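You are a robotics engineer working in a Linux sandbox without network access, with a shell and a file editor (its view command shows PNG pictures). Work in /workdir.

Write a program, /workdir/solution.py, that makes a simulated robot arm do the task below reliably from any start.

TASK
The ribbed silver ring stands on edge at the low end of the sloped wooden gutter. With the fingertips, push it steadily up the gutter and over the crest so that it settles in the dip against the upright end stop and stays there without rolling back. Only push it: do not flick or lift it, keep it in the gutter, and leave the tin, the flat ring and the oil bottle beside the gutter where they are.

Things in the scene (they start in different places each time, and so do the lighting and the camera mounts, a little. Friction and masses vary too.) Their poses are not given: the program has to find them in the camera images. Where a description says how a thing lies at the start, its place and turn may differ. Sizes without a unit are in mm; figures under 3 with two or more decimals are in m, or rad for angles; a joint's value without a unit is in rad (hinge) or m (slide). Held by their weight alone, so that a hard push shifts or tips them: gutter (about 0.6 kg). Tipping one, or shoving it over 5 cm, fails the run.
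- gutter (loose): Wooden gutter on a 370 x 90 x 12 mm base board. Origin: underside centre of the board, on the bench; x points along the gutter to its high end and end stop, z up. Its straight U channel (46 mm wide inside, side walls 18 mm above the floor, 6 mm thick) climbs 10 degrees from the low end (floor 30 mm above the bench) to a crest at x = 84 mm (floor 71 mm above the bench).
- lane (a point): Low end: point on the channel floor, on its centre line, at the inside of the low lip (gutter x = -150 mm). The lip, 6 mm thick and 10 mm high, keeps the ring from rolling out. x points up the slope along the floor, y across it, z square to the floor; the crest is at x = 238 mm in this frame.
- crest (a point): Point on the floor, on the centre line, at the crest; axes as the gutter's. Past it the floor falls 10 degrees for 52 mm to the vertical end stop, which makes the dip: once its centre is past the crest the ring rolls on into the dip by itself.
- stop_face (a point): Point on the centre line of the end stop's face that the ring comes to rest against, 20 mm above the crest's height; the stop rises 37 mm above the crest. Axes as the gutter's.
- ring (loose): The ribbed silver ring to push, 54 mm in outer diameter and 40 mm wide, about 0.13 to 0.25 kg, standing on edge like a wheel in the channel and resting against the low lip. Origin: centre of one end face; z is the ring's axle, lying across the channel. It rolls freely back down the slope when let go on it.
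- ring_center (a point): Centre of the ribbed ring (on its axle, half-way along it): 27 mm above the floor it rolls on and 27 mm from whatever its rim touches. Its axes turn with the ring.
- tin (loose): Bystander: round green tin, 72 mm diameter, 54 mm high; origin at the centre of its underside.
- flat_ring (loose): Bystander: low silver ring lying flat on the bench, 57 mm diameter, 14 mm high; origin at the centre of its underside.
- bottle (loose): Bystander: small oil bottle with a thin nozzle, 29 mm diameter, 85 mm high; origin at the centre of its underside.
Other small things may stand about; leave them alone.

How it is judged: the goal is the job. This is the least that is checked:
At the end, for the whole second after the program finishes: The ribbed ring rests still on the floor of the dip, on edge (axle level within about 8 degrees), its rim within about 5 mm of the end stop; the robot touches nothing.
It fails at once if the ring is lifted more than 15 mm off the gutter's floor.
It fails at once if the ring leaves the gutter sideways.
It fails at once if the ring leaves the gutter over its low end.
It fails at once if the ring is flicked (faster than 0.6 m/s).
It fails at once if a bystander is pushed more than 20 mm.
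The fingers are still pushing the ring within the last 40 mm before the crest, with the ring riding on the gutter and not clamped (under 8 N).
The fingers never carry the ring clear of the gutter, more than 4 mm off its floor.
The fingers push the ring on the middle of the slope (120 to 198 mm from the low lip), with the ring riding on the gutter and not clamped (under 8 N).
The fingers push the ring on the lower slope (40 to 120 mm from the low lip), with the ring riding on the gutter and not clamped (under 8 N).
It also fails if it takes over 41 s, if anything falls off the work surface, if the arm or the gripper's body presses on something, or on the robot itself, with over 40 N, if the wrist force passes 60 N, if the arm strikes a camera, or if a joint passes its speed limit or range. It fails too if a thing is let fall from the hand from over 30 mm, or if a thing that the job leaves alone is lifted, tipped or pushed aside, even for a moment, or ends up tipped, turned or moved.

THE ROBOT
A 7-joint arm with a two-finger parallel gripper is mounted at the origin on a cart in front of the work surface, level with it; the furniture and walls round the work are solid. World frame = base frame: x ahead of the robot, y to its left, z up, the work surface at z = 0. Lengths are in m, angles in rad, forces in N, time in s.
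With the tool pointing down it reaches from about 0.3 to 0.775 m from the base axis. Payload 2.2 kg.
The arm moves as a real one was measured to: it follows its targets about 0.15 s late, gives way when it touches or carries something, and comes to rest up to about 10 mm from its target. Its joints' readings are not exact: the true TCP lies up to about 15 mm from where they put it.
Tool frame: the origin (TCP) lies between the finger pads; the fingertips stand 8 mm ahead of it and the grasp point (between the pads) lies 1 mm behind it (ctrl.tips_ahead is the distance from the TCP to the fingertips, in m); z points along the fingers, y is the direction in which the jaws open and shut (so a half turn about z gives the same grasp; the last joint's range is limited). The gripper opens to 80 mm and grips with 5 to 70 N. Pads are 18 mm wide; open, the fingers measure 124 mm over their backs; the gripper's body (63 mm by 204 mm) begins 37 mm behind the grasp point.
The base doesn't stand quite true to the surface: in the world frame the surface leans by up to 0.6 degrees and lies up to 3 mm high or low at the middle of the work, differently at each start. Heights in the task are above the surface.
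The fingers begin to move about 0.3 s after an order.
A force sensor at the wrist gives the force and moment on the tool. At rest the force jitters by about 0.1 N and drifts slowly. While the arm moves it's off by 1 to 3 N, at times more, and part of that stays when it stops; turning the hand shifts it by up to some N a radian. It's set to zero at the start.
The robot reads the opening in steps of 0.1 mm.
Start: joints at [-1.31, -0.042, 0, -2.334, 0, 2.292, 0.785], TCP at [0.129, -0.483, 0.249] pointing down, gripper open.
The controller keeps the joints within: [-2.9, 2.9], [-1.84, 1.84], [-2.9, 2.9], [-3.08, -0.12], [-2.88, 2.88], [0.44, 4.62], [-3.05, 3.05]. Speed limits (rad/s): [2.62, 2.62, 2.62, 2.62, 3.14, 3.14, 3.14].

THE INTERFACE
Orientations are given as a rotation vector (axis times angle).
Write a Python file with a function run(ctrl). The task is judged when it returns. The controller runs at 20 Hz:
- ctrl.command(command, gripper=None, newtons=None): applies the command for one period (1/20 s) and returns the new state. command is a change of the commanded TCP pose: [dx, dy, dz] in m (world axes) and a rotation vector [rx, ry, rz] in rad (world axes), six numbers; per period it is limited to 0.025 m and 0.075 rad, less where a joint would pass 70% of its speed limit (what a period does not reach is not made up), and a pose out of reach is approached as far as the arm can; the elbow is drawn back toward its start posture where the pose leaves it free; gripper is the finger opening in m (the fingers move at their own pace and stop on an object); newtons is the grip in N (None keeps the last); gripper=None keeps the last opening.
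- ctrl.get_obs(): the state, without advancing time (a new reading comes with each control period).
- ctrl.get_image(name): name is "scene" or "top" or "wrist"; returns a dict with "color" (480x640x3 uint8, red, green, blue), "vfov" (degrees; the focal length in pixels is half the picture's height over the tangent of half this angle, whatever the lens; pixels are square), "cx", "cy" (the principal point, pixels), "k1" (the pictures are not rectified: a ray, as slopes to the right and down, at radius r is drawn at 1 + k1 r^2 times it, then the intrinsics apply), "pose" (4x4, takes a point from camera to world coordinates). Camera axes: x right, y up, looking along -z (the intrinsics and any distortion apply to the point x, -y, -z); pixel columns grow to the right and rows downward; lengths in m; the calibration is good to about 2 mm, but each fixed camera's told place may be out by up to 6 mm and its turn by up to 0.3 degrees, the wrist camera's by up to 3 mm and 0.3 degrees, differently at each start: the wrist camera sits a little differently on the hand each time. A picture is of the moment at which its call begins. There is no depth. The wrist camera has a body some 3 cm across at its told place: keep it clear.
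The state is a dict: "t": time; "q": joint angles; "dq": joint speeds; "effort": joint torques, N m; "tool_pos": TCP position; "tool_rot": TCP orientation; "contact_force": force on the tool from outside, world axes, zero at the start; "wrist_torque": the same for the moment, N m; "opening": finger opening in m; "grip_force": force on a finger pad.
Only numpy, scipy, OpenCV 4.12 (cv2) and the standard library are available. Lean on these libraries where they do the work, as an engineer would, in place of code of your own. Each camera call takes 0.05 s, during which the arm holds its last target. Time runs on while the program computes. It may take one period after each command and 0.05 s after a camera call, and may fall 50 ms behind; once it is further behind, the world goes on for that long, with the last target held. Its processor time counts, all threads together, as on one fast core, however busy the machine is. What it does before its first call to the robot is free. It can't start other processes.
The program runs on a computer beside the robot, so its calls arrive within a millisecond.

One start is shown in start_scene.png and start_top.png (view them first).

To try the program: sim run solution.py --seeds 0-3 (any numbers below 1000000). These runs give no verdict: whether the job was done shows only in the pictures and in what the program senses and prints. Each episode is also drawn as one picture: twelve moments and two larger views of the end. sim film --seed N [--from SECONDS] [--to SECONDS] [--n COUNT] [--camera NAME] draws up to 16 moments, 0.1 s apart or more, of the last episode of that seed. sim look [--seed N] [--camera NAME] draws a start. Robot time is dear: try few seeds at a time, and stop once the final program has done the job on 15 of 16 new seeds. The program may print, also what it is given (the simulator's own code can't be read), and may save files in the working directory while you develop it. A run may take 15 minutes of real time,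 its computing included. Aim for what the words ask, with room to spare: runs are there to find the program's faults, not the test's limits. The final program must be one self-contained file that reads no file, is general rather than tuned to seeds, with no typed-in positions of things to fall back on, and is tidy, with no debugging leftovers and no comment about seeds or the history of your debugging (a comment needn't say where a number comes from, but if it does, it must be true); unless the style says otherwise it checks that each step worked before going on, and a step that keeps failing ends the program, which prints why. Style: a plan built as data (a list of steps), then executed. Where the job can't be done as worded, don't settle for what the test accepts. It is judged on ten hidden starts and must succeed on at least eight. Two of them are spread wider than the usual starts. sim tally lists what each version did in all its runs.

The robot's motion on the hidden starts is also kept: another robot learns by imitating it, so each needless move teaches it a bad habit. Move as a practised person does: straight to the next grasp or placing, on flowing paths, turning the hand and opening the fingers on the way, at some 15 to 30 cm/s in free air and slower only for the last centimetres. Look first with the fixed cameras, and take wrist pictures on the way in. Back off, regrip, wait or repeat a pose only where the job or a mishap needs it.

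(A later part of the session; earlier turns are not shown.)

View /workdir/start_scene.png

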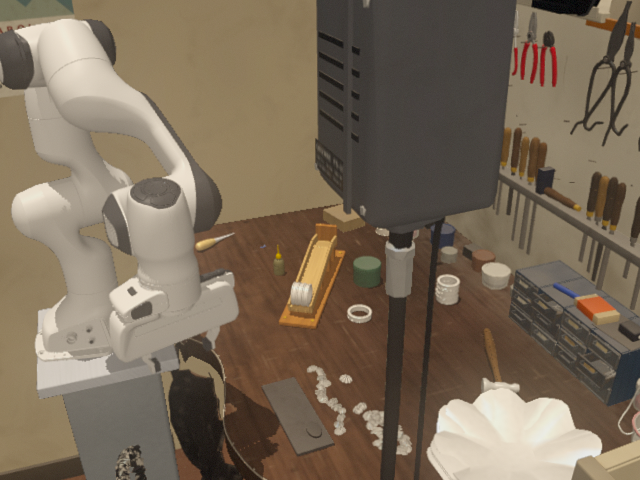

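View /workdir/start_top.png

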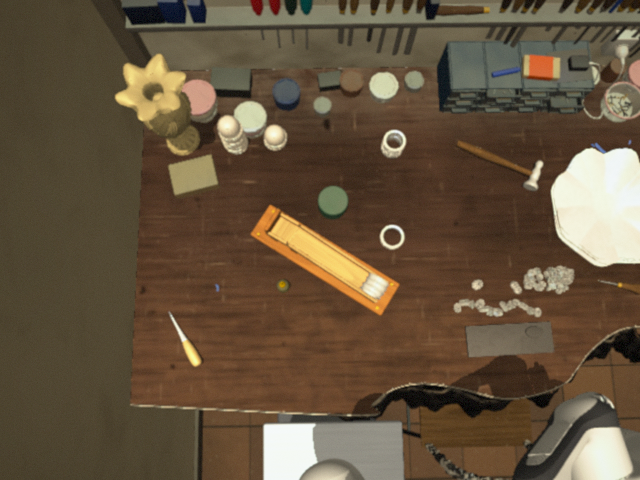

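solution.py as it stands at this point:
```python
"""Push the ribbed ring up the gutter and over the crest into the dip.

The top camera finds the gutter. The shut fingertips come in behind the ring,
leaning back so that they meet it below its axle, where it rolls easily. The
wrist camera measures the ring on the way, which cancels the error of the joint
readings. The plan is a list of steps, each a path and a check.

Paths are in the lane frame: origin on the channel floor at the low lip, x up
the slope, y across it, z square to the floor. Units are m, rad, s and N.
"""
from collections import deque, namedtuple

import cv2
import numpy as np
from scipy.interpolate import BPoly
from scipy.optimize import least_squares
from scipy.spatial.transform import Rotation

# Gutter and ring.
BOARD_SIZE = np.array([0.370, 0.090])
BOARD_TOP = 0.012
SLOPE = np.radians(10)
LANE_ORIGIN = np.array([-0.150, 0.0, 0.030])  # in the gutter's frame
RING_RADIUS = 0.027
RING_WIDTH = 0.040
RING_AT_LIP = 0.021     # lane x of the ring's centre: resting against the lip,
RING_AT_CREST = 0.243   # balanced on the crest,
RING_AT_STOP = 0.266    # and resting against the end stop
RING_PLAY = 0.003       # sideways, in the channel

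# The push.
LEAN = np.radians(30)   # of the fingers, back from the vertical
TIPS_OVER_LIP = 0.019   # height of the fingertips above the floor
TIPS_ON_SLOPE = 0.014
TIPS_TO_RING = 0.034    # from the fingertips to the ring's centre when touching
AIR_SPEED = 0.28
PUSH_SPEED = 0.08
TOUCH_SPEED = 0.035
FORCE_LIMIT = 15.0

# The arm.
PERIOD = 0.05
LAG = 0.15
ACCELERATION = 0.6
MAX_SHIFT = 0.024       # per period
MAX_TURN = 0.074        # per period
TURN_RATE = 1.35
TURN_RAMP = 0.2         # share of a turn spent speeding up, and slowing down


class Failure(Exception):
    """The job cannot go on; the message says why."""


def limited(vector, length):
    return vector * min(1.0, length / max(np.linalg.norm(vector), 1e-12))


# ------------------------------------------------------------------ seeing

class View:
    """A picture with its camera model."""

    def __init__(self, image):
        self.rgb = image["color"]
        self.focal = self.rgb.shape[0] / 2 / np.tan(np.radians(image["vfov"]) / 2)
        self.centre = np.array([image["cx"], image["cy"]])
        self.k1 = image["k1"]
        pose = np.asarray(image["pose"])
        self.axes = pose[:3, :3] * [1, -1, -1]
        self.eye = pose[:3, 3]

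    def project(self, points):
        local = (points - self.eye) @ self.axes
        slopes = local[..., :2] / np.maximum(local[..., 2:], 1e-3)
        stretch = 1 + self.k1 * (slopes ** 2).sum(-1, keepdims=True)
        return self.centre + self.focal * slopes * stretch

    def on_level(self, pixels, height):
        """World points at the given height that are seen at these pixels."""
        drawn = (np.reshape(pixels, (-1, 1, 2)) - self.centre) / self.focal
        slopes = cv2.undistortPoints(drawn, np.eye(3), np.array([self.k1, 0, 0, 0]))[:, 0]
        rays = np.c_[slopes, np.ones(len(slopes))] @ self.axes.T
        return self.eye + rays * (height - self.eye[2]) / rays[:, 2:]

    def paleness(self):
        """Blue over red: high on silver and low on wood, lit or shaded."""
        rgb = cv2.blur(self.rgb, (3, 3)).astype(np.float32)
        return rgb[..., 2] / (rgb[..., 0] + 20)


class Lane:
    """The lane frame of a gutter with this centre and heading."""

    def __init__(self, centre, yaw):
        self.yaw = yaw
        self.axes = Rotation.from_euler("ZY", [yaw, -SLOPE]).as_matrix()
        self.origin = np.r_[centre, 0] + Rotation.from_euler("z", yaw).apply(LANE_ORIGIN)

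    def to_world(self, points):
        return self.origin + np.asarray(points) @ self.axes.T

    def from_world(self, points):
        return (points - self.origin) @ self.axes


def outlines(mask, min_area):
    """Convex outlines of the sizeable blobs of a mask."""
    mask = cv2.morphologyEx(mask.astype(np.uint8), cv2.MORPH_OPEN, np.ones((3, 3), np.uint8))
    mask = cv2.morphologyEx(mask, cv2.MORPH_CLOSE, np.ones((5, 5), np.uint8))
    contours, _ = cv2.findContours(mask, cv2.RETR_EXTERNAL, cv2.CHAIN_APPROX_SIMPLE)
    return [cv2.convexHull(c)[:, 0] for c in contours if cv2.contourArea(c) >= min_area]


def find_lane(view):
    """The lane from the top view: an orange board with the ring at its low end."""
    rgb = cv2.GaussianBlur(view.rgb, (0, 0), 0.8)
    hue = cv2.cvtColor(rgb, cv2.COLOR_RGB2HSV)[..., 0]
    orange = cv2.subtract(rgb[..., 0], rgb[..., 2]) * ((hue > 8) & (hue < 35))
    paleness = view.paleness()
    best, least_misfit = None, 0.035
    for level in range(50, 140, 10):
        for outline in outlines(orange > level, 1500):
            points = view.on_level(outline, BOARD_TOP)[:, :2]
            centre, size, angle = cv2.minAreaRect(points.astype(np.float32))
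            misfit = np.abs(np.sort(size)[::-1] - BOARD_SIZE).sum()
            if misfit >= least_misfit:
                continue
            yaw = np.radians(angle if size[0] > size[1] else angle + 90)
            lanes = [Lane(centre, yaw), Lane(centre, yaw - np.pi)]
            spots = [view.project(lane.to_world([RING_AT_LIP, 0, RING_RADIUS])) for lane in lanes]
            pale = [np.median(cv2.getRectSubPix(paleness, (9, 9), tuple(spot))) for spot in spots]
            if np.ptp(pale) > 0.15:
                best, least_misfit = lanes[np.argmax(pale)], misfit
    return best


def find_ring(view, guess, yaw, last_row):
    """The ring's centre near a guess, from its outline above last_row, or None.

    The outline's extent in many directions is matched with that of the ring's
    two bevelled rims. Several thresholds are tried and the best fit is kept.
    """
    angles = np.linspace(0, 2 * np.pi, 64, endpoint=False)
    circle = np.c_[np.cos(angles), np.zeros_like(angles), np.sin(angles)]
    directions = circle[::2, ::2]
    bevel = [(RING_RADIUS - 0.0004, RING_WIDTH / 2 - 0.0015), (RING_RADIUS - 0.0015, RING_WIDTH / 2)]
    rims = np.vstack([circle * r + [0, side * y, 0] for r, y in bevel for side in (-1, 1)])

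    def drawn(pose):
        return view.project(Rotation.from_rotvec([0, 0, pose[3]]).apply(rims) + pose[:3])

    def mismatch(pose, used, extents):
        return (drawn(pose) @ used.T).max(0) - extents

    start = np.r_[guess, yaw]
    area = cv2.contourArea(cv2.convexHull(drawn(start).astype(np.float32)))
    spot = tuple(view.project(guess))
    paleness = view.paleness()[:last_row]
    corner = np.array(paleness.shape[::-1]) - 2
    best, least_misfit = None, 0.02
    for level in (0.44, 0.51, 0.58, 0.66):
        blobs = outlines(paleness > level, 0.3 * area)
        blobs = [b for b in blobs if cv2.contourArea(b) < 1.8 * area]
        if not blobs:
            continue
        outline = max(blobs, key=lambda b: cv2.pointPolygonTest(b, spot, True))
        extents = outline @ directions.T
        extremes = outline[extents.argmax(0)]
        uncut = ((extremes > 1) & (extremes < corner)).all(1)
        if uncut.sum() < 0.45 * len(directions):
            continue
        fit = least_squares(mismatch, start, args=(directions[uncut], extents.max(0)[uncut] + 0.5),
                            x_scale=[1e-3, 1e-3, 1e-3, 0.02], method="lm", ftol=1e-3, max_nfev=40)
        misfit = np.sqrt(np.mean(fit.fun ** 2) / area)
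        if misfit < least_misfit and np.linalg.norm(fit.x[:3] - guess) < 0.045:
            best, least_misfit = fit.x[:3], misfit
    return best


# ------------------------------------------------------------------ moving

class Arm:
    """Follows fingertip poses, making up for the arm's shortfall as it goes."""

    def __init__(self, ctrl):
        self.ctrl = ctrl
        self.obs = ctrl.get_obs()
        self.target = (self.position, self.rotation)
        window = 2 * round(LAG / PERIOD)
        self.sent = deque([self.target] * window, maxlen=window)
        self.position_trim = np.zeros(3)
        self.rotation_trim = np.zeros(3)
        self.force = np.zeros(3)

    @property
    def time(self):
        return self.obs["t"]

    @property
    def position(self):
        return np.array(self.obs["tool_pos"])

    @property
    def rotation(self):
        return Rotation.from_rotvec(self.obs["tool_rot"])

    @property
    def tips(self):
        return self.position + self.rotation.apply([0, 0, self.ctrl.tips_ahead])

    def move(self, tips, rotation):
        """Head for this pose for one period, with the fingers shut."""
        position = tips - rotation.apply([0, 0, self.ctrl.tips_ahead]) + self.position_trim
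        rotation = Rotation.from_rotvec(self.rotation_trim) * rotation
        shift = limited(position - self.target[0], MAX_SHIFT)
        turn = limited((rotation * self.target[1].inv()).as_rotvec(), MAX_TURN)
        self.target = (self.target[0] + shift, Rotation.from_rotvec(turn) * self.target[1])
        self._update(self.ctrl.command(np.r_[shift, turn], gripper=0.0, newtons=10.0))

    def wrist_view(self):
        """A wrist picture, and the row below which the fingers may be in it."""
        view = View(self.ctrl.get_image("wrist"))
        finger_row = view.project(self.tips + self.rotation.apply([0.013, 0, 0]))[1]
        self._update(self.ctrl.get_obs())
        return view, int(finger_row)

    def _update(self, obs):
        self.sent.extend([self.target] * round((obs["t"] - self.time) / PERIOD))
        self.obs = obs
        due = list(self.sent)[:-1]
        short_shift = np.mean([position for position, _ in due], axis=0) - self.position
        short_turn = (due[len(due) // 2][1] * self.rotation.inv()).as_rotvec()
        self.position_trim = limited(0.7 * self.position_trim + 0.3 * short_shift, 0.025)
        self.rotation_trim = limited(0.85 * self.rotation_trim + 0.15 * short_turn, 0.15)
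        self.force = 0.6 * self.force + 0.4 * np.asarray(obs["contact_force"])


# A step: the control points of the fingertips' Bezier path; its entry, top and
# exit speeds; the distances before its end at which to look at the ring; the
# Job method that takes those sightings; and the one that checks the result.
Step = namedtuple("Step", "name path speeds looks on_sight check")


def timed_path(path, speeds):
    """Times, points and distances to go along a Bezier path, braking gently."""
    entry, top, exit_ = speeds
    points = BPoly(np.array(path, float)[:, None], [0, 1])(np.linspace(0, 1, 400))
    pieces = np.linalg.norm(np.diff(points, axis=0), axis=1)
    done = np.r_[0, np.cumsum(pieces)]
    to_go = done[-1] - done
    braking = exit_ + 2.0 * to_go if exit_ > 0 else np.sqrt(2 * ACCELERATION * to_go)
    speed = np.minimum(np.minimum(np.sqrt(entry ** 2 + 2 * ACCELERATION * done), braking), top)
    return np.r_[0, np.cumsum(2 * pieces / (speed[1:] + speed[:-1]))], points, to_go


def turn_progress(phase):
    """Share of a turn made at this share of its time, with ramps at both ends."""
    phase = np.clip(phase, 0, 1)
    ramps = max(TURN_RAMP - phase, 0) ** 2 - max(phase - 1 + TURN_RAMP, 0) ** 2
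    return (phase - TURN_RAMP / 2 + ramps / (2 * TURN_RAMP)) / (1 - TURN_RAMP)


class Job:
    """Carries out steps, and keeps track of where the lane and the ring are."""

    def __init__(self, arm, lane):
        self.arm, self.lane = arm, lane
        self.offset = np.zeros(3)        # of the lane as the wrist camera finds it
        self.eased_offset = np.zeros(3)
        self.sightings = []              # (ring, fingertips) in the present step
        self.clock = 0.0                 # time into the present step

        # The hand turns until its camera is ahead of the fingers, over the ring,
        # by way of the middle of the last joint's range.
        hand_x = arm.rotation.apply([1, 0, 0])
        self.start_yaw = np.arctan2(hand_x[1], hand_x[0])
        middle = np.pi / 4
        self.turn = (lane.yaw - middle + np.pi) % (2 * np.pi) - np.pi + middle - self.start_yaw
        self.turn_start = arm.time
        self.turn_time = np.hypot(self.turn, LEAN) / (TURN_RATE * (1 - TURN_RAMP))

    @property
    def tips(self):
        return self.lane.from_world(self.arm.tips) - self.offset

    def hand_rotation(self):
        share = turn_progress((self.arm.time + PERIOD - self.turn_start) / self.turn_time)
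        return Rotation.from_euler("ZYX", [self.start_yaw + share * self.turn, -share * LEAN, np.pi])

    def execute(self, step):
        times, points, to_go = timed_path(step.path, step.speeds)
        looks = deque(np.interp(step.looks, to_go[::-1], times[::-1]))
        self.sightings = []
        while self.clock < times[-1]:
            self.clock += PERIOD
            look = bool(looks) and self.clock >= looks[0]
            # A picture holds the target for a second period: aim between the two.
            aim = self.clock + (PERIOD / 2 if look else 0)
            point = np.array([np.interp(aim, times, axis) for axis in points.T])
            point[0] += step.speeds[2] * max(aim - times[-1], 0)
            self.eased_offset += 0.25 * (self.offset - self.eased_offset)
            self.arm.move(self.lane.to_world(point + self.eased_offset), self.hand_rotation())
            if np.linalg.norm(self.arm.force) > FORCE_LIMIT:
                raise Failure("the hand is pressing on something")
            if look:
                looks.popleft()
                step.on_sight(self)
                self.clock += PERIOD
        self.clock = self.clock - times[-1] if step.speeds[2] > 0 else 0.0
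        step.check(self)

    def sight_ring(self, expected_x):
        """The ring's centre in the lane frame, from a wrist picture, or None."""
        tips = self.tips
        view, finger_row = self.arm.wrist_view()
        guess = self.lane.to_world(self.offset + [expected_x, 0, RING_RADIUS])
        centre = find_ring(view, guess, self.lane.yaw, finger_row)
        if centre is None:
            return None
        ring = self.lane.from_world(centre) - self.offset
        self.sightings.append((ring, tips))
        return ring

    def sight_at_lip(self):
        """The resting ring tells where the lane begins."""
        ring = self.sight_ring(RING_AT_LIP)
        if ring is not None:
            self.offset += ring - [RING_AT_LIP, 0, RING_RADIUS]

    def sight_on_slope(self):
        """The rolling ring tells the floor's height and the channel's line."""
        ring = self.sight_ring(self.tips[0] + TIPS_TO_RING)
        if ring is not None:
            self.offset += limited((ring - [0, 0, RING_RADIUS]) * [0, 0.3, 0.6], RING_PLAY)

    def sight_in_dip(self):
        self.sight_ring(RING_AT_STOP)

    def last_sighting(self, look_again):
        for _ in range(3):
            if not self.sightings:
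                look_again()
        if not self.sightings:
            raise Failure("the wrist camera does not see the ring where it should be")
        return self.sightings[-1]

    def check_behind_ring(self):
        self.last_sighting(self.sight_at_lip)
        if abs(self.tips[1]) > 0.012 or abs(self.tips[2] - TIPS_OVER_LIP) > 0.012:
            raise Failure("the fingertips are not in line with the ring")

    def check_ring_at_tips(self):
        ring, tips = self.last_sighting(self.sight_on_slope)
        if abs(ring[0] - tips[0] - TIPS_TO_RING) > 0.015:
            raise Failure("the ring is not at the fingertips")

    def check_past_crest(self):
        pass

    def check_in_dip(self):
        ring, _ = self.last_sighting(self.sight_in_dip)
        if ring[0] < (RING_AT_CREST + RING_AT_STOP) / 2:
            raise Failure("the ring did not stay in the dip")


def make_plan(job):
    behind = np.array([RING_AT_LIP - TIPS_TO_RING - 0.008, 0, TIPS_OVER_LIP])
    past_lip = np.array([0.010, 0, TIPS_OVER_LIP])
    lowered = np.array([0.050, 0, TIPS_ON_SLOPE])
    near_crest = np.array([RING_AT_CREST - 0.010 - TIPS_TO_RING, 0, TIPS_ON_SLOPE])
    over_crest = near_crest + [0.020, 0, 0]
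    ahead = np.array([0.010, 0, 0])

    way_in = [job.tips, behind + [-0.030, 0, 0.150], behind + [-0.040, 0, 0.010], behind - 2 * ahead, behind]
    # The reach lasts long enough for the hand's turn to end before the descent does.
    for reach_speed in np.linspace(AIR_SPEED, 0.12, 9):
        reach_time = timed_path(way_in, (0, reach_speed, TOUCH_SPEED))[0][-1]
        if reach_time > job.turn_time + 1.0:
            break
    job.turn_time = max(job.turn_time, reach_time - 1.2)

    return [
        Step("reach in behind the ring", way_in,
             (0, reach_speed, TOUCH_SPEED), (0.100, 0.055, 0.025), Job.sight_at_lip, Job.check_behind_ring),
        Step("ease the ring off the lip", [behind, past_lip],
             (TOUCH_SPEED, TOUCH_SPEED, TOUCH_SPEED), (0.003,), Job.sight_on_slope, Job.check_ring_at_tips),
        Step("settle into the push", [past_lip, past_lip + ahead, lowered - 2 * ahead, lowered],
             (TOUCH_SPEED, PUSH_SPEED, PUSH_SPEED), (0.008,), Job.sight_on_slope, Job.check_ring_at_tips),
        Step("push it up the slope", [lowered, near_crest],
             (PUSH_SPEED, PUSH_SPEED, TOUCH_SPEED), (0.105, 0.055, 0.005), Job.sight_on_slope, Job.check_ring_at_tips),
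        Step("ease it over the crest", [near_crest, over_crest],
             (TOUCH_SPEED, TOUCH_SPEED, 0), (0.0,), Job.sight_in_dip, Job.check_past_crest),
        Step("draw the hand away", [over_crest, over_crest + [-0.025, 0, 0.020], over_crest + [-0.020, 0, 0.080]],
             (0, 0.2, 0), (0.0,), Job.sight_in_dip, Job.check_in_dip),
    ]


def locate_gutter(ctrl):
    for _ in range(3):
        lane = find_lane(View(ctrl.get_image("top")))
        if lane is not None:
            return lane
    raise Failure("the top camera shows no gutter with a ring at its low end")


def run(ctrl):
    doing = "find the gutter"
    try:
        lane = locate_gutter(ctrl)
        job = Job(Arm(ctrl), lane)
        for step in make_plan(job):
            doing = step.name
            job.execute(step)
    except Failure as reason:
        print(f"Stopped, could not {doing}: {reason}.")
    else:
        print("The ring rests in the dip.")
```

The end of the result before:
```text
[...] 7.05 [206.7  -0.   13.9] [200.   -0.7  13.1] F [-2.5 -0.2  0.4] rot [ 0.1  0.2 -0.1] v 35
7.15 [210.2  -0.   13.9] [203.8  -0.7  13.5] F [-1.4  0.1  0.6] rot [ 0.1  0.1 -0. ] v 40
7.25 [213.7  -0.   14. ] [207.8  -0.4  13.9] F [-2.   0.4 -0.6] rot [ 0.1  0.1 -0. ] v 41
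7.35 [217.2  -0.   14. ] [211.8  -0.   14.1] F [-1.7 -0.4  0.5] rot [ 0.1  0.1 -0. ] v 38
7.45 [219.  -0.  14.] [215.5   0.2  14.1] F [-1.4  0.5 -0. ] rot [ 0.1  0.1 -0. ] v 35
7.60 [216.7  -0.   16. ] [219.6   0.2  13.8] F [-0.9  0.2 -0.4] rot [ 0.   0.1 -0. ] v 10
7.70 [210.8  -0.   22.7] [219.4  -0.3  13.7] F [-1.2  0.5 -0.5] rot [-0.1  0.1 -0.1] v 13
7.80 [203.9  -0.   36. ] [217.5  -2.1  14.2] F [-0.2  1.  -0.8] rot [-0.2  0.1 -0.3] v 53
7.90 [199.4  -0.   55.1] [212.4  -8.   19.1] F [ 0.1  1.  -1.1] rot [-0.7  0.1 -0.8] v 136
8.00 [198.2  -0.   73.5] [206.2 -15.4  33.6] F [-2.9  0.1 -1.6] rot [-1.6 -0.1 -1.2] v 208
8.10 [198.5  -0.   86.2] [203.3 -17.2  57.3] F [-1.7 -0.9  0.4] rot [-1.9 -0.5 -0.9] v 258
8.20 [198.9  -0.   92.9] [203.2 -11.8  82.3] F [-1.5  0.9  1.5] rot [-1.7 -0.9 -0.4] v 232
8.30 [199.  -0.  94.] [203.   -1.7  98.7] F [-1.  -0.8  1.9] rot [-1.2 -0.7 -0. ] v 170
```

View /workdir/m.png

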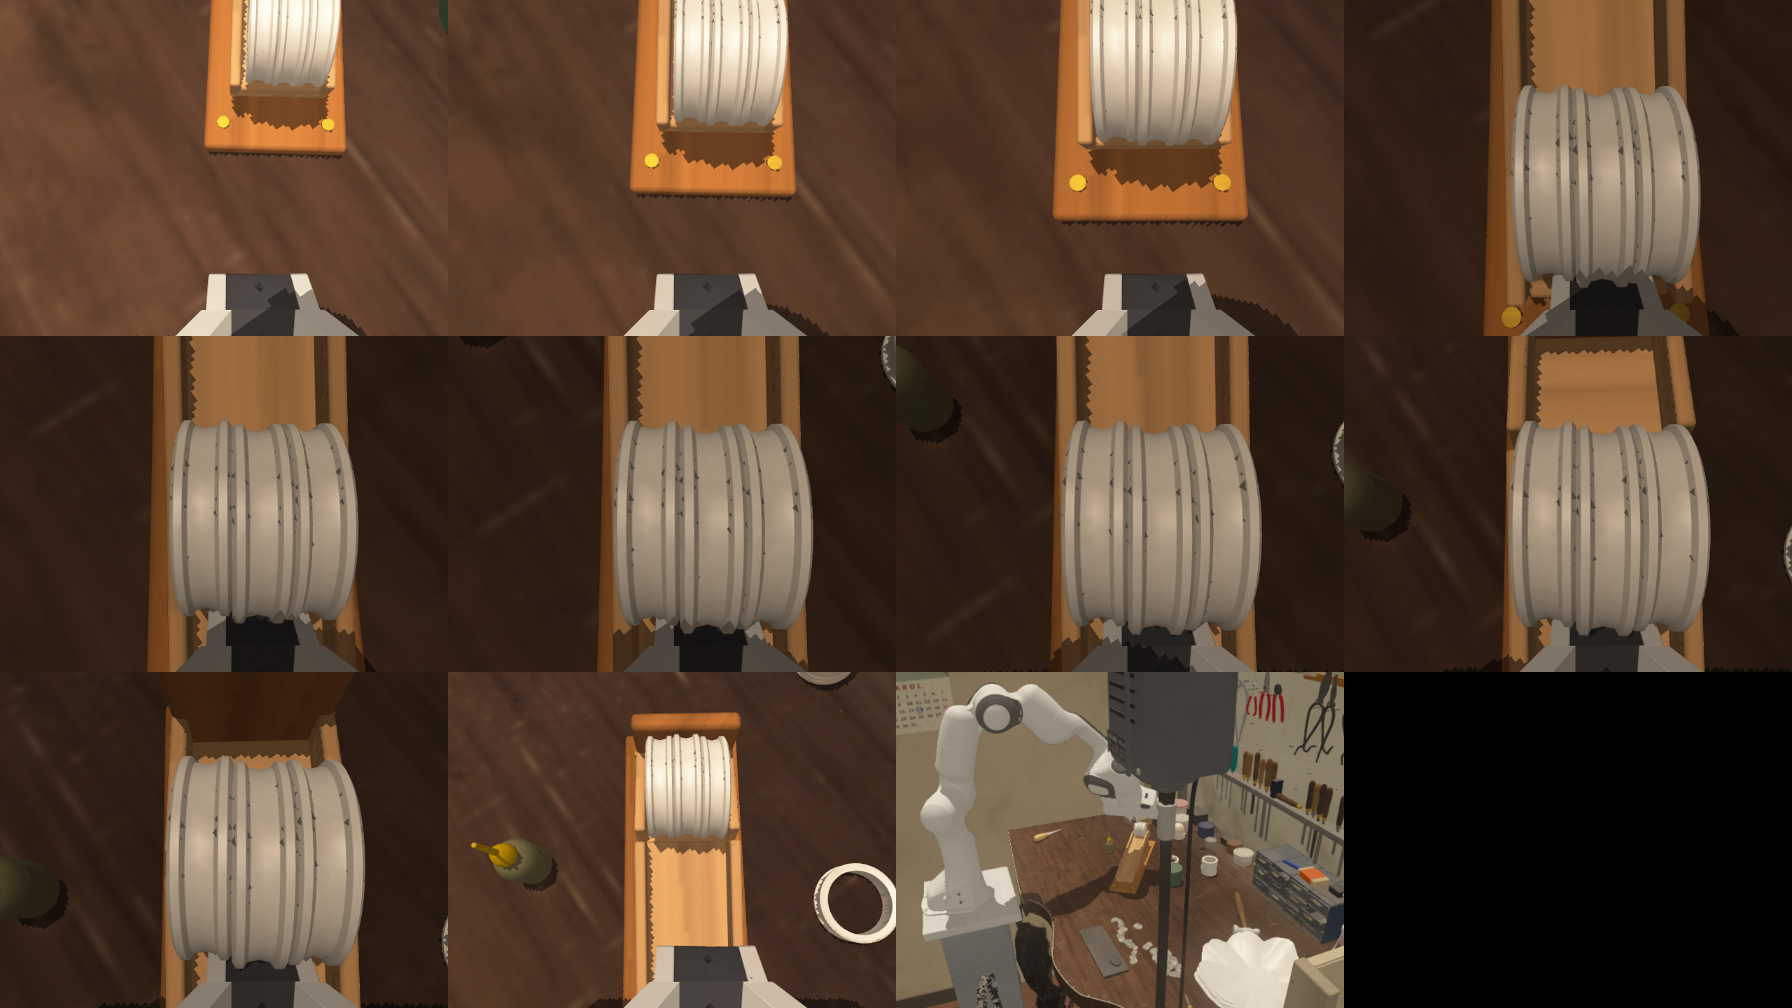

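```bash
cd /workdir; python3 - <<'E'
s=open('solution.py').read()
def rep(a,b):
    global s
    assert s.count(a)==1,a
    s=s.replace(a,b)
rep("TIPS_TO_RING = 0.034 ","TIPS_TO_RING = 0.032 ")
rep("RING_PLAY = 0.003       # sideways, in the channel\n","")
rep("AIR_SPEED = 0.28\n","OVERRUN = 0.012         # how far past the crest the ring is followed\nCREST_TRIES = 3\nAIR_SPEED = 0.28\n")
rep("[0, 0.3, 0.6], RING_PLAY)","[0, 0.3, 0.6], 0.003)")
rep('''def limited(''','''class RolledBack(Failure):
    """The ring came back to the fingertips from the crest."""


def limited(''')
a=s.index("    def check_past_crest"); b=s.index("def locate_gutter")
s=s[:a]+'''    def check_tips_at_crest(self):
        if self.tips[0] + TIPS_TO_RING < RING_AT_CREST:
            raise Failure("the hand fell short of the crest")

    def check_ring_free(self):
        ring, tips = self.last_sighting(self.sight_in_dip)
        if ring[0] - tips[0] < TIPS_TO_RING + 0.010:
            raise RolledBack("the ring keeps rolling back from the crest")

    def check_in_dip(self):
        ring, _ = self.last_sighting(self.sight_in_dip)
        if ring[0] < (RING_AT_CREST + RING_AT_STOP) / 2:
            raise Failure("the ring did not stay in the dip")


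# ---------------------------------------------------------------- planning

def tips_at(ring_x, height):
    """Where the fingertips are when they touch a ring centred at ring_x."""
    return np.array([ring_x - TIPS_TO_RING, 0, height])


def make_plan(start, turn_time):
    """All the steps, for fingertips at start and a hand that needs turn_time to turn."""
    behind = tips_at(RING_AT_LIP - 0.008, TIPS_OVER_LIP)
    past_lip = np.array([0.010, 0, TIPS_OVER_LIP])
    lowered = np.array([0.050, 0, TIPS_ON_SLOPE])
    near_crest = tips_at(RING_AT_CREST - 0.015, TIPS_ON_SLOPE)
    ahead = np.array([0.015, 0, 0])

    way_in = [start, behind + [0.010, 0, 0.170], behind - ahead + [0, 0, 0.040], behind - ahead, behind]
    # The reach lasts long enough for the hand's turn to end before the descent does.
    for reach_speed in np.linspace(AIR_SPEED, 0.12, 17):
        if timed_path(way_in, (0, reach_speed, TOUCH_SPEED))[0][-1] > turn_time + 1.0:
            break

    return [
        Step("reach in behind the ring", way_in,
             (0, reach_speed, TOUCH_SPEED), (0.100, 0.055, 0.020),
             Job.sight_at_lip, Job.check_behind_ring),
        Step("ease the ring off the lip", [behind, past_lip],
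             (TOUCH_SPEED, TOUCH_SPEED, TOUCH_SPEED), (0.003,),
             Job.sight_on_slope, Job.check_ring_at_tips),
        Step("settle into the push", [past_lip, past_lip + ahead, lowered - ahead, lowered],
             (TOUCH_SPEED, PUSH_SPEED, PUSH_SPEED), (0.008,),
             Job.sight_on_slope, Job.check_ring_at_tips),
        Step("push the ring up the slope", [lowered, near_crest],
             (PUSH_SPEED, PUSH_SPEED, CREST_SPEED), (0.085, 0.010),
             Job.sight_on_slope, Job.check_ring_at_tips),
        *crest_plan(near_crest, CREST_SPEED, OVERRUN),
    ]


def crest_plan(start, entry_speed, overrun):
    """The last steps: the fingertips rise out of the channel as the ring tips over."""
    over = tips_at(RING_AT_CREST + overrun, TIPS_OVER_LIP)
    off = over + [-0.020, 0, 0.012]
    return [
        Step("ease the ring over the crest", [start, over],
             (entry_speed, CREST_SPEED, 0), (),
             None, Job.check_tips_at_crest),
        Step("let the ring go", [over, off],
             (0, PUSH_SPEED, PUSH_SPEED), (0.0,),
             Job.sight_in_dip, Job.check_ring_free),
        Step("draw the hand away", [off, off + [-0.010, 0, 0.006], off + [-0.005, 0, 0.055]],
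             (PUSH_SPEED, 0.15, 0), (0.0,),
             Job.sight_in_dip, Job.check_in_dip),
    ]


'''+s[b:]
rep("TOUCH_SPEED = 0.035\n","CREST_SPEED = 0.045\nTOUCH_SPEED = 0.035\n")
rep('''        for step in make_plan(job):
            doing = step.name
            job.execute(step)
''','''        plan = make_plan(job.tips, job.turn_time)
        tries = 1
        while plan:
            step = plan.pop(0)
            doing = step.name
            try:
                job.execute(step)
            except RolledBack:
                if tries == CREST_TRIES:
                    raise
                tries += 1
                plan = crest_plan(np.array([job.tips[0], 0, TIPS_OVER_LIP]), 0, tries * OVERRUN)
''')
rep('''            point[0] += step.speeds[2] * max(aim - times[-1], 0)
''','''            point += exit_velocity * max(aim - times[-1], 0)
''')
rep('''        self.sightings = []
        while''','''        heading = points[-1] - points[-2]
        exit_velocity = step.speeds[2] * heading / np.linalg.norm(heading)
        self.sightings = []
        while''')
open('solution.py','w').write(s)
E
cat > summ.py <<'E'
import pickle,sys,numpy as np,cv2
np.set_printoptions(precision=1,suppress=True,linewidth=170)
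rows=[]
for k in sys.argv[1:]:
    d=pickle.load(open(f'data/d_{k}.pkl','rb'));L=d['log'];T=L[:,4:7]*1000
    low=T[:,2]<35; lip=low&(T[:,0]>-14)&(T[:,0]<9); ch=(T[:,0]>-14)&(T[:,2]<23); sl=low&(T[:,0]>60)&(T[:,0]<190); pre=(T[:,2]<50)&(T[:,0]<-14)
    print(k,'lip z',np.array([T[lip,2].min(),T[lip,2].max()]),'slope z min %.1f'%T[sl,2].min(),'chan y',np.array([T[ch,1].min(),T[ch,1].max()]),'xmax %.0f'%T[low,0].max(),'F lip',L[lip,7:10].mean(0)-L[pre,7:10].mean(0),'F slope',L[sl,7:10].mean(0)-L[pre,7:10].mean(0),'q',L[:,16:].min(0),L[:,16:].max(0))
    I=[i[0]['rgb'] for i in d['ims']]; rows.append(np.hstack([I[j] for j in (0,1,2,3,-3,-2,-1)]))
cv2.imwrite('m.png',cv2.resize(np.vstack(rows)[...,::-1],None,fx=.43,fy=.43,interpolation=cv2.INTER_AREA))
E
cat solution.py harness.txt > dev.py; ls data; sim run dev.py --seeds 1-4; python3 summ.py 4 5 6 7
```

View /workdir/m.png

```text
d_3.pkl
p0_0.pkl
p1_1.pkl
p1_2.pkl
seed 1: ran (10.6 s)
  peaks (forces smoothed over 0.04 s; joint_speed as a share of its limit): {'wrist_N': 1.42, 'joint_speed': 0.44}
  printed:
    reach in behind the ring 0.1
      t 3.50 ring [ 2.3  5.3 34.3] tips [-30.1  68.5 106.9] rel [ 32.5 -63.3 -72.6] off [0. 0. 0.] 16ms
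      t 3.70 ring [21.2 -0.6 27.7] tips [-12.3  32.8  76.9] rel [ 33.5 -33.3 -49.2] off [-18.7   5.3   7.3] 10ms
      t 4.05 ring [21.6 -0.8 26.7] tips [-28.7   7.1  42.9] rel [ 50.3  -7.9 -16.3] off [-18.5   4.7   8. ] 9ms
    ease the ring off the lip 4.4
      t 5.20 ring [34.9  0.2 26.5] tips [ 1.3  1.1 21.7] rel [33.5 -0.9  4.8] off [-17.9   3.9   7.6] 7ms
    settle into the push 5.2
      t 5.70 ring [65.9 -1.  27. ] tips [33.5 -0.8 14.5] rel [32.4 -0.2 12.5] off [-17.9   4.    7.3] 8ms
    push the ring up the slope 5.75
      t 6.55 ring [133.8  -0.1  25.8] tips [101.3   0.1  13.9] rel [32.5 -0.2 12. ] off [-17.9   3.7   7.3] 13ms
      t 7.50 ring [209.1   0.1  27. ] tips [176.9   0.1  14.1] rel [32.1 -0.  12.9] off [-17.9   3.7   6.6] 7ms
    ease the ring over the crest 7.65
    let the ring go 8.3
      t 8.75 ring [268.6  -2.5  19. ] tips [211.2   0.8  25.5] rel [57.3 -3.3 -6.5] off [-17.9   3.7   6.7] 6ms
    draw the hand away 8.75
      t 9.25 ring [267.6  -1.7  16.9] tips [198.3  -4.4  83.9] rel [ 69.3   2.7 -67. ] off [-17.9   3.7   6.7] 6ms
    The ring rests in the dip.
    file 5 yaw 121.72041320800781 [630.1 -46.2  30. ]
seed 2: ran (9.6 s)
  peaks (forces smoothed over 0.04 s; joint_speed as a share of its limit): {'wrist_N': 1.8, 'joint_speed': 0.52}
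  printed:
    reach in behind the ring 0.1
      t 2.50 ring [ 8.  -2.4 29.3] tips [-72.3  26.4 123.9] rel [ 80.2 -28.8 -94.6] off [0. 0. 0.] 14ms
      t 2.75 ring [21.  -0.3 28.1] tips [-35.4  15.9  86.8] rel [ 56.3 -16.2 -58.7] off [-13.   -2.4   2.3] 10ms
      t 3.10 ring [21.8  0.1 27.6] tips [-31.6   1.9  41.6] rel [ 53.4  -1.7 -14. ] off [-13.1  -2.7   3.4] 9ms
    ease the ring off the lip 3.4
      t 4.20 ring [34.   1.5 25.7] tips [ 2.  -2.1 16.3] rel [31.9  3.6  9.4] off [-12.2  -2.6   4. ] 7ms
    settle into the push 4.25
      t 4.70 ring [64.   2.1 27. ] tips [32.3 -0.9 15.8] rel [31.7  2.9 11.2] off [-12.2  -2.1   3.2] 8ms
    push the ring up the slope 4.75
      t 5.60 ring [133.4   2.   27.2] tips [102.5   1.7  14.1] rel [30.9  0.3 13. ] off [-12.2  -1.5   3.2] 10ms
      t 6.55 ring [209.4   1.2  28.5] tips [177.7   2.4  18. ] rel [31.7 -1.1 10.5] off [-12.2  -0.9   3.3] 7ms
    ease the ring over the crest 6.65
    let the ring go 7.3
      t 7.75 ring [270.   -2.3  20.3] tips [213.7  -6.   20.3] rel [56.3  3.7 -0. ] off [-12.2  -0.5   4.2] 5ms
    draw the hand away 7.75
      t 8.25 ring [268.9  -2.2  20.9] tips [202.   -2.9  86.5] rel [ 66.9   0.8 -65.6] off [-12.2  -0.5   4.2] 12ms
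    The ring rests in the dip.
    file 7 yaw 59.97195053100587 [ 526.9 -206.8   30. ]
seed 3: ran (10.25 s)
  peaks (forces smoothed over 0.04 s; joint_speed as a share of its limit): {'wrist_N': 1.94, 'joint_speed': 0.48}
  printed:
    reach in behind the ring 0.1
      t 3.10 ring [16.8  1.5 29.9] tips [-55.1  47.8 118.2] rel [ 71.9 -46.4 -88.4] off [0. 0. 0.] 12ms
      t 3.35 ring [21.4 -0.8 27.5] tips [-38.   26.7  87.9] rel [ 59.4 -27.5 -60.4] off [-4.2  1.5  2.9] 10ms
      t 3.70 ring [21.9 -1.3 26. ] tips [-32.2   5.4  42.5] rel [ 54.1  -6.7 -16.6] off [-3.8  0.7  3.4] 12ms
    ease the ring off the lip 4.05
      t 4.80 ring [34.9  0.3 26.2] tips [ 0.3 -2.1 18.4] rel [34.7  2.3  7.9] off [-2.8 -0.6  2.3] 11ms
    settle into the push 4.85
      t 5.35 ring [68.7  1.7 26.8] tips [34.8 -0.6 14.6] rel [33.9  2.4 12.3] off [-2.8 -0.5  1.9] 10ms
    push the ring up the slope 5.4
      t 6.20 ring [135.2   0.2  26.9] tips [101.6   0.2  13.8] rel [33.5 -0.  13.1] off [-2.8  0.   1.8] 8ms
      t 7.15 ring [210.7  -0.9  27.6] tips [177.2   0.1  14. ] rel [33.6 -1.  13.6] off [-2.8  0.1  1.7] 8ms
    ease the ring over the crest 7.3
    let the ring go 7.95
      t 8.40 ring [269.7  -3.8  19.6] tips [209.4  -2.4  24.8] rel [60.3 -1.4 -5.2] off [-2.8 -0.2  2.1] 9ms
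    draw the hand away 8.4
      t 8.90 ring [267.9  -3.1  21.5] tips [199.1  -3.5  85. ] rel [ 68.8   0.4 -63.5] off [-2.8 -0.2  2.1] 11ms
    The ring rests in the dip.
    file 4 yaw 95.85938072204591 [ 490.1 -111.1   30. ]
seed 4: ran (9.55 s)
  peaks (forces smoothed over 0.04 s; joint_speed as a share of its limit): {'wrist_N': 1.81, 'joint_speed': 0.48}
  printed:
    reach in behind the ring 0.1
      t 2.45 ring [20.1 -8.9 32.7] tips [-81.1   7.5 127.7] rel [101.2 -16.5 -95. ] off [0. 0. 0.] 15ms
      t 2.70 ring [21.6 -0.4 28.2] tips [-45.9  12.1  84.4] rel [ 67.6 -12.6 -56.2] off [-0.9 -8.9  5.7] 12ms
      t 3.05 ring [21.8 -0.4 26.8] tips [-33.2   1.8  43.3] rel [ 55.   -2.2 -16.5] off [-0.2 -9.4  6.9] 8ms
    ease the ring off the lip 3.35
      t 4.15 ring [36.1 -0.4 26.2] tips [ 1.1 -1.  16.2] rel [35.   0.5 10. ] off [ 0.6 -9.8  6.7] 7ms
    settle into the push 4.2
      t 4.70 ring [68.8 -0.4 27.1] tips [33.9 -0.2 17. ] rel [34.9 -0.2 10.2] off [ 0.6 -9.9  6.2] 7ms
    push the ring up the slope 4.75
      t 5.55 ring [136.8   0.9  26.5] tips [101.6   1.1  17.4] rel [35.2 -0.2  9.1] off [  0.6 -10.    6.3] 7ms
      t 6.50 ring [212.    0.2  27.7] tips [178.    0.   14.5] rel [34.   0.2 13.2] off [ 0.6 -9.8  6. ] 7ms
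    ease the ring over the crest 6.6
    let the ring go 7.25
      t 7.70 ring [270.1  -2.   19.1] tips [214.7  -4.8  19.4] rel [55.4  2.8 -0.3] off [ 0.6 -9.7  6.4] 7ms
    draw the hand away 7.7
      t 8.20 ring [268.3  -1.8  21.6] tips [202.4  -4.1  86.3] rel [ 65.9   2.3 -64.7] off [ 0.6 -9.7  6.4] 6ms
    The ring rests in the dip.
    file 6 yaw 59.951576232910156 [ 424.2 -105.    30. ]
seed 1 drawn, picture: /workdir/pics/film_8_1.png
seed 2 drawn, picture: /workdir/pics/film_8_2.png
seed 3 drawn, picture: /workdir/pics/film_8_3.png
seed 4 drawn, picture: /workdir/pics/film_8_4.png
4 run
4 lip z [14.1 20.9] slope z min 13.7 chan y [-3.3  0.5] xmax 225 F lip [-0.6  0.2  0.1] F slope [-0.8 -0.3  0.1] q [-1.3 -0.2 -0.1 -2.6 -0.   2.1 -1.8] [-0.3  0.5  0.4 -2.1  0.8  2.5  0.8]
5 lip z [13.8 21.7] slope z min 13.8 chan y [-2.3  1.8] xmax 224 F lip [-0.2  0.1  0.5] F slope [-0.3  0.2  0.3] q [-1.3 -0.2  0.  -2.6 -0.   1.8 -1.8] [-0.2  1.   0.3 -1.3  0.5  2.5  0.8]
6 lip z [16.2 17.8] slope z min 13.5 chan y [-7.9  1.1] xmax 224 F lip [-1.7  0.2  0.1] F slope [-1.5  0.2  0.4] q [-1.3 -0.3 -0.2 -2.8 -0.   2.3 -1.7] [-0.2  0.4  0.3 -2.3  1.2  2.8  0.8]
7 lip z [16.3 19.5] slope z min 13.9 chan y [-6.   2.4] xmax 224 F lip [-0.4  0.2  0.4] F slope [-0.9  0.   0. ] q [-1.3 -0.2  0.  -2.6 -0.   2.3 -1.5] [-0.5  0.6  0.4 -2.   0.7  2.7  0.8]
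```

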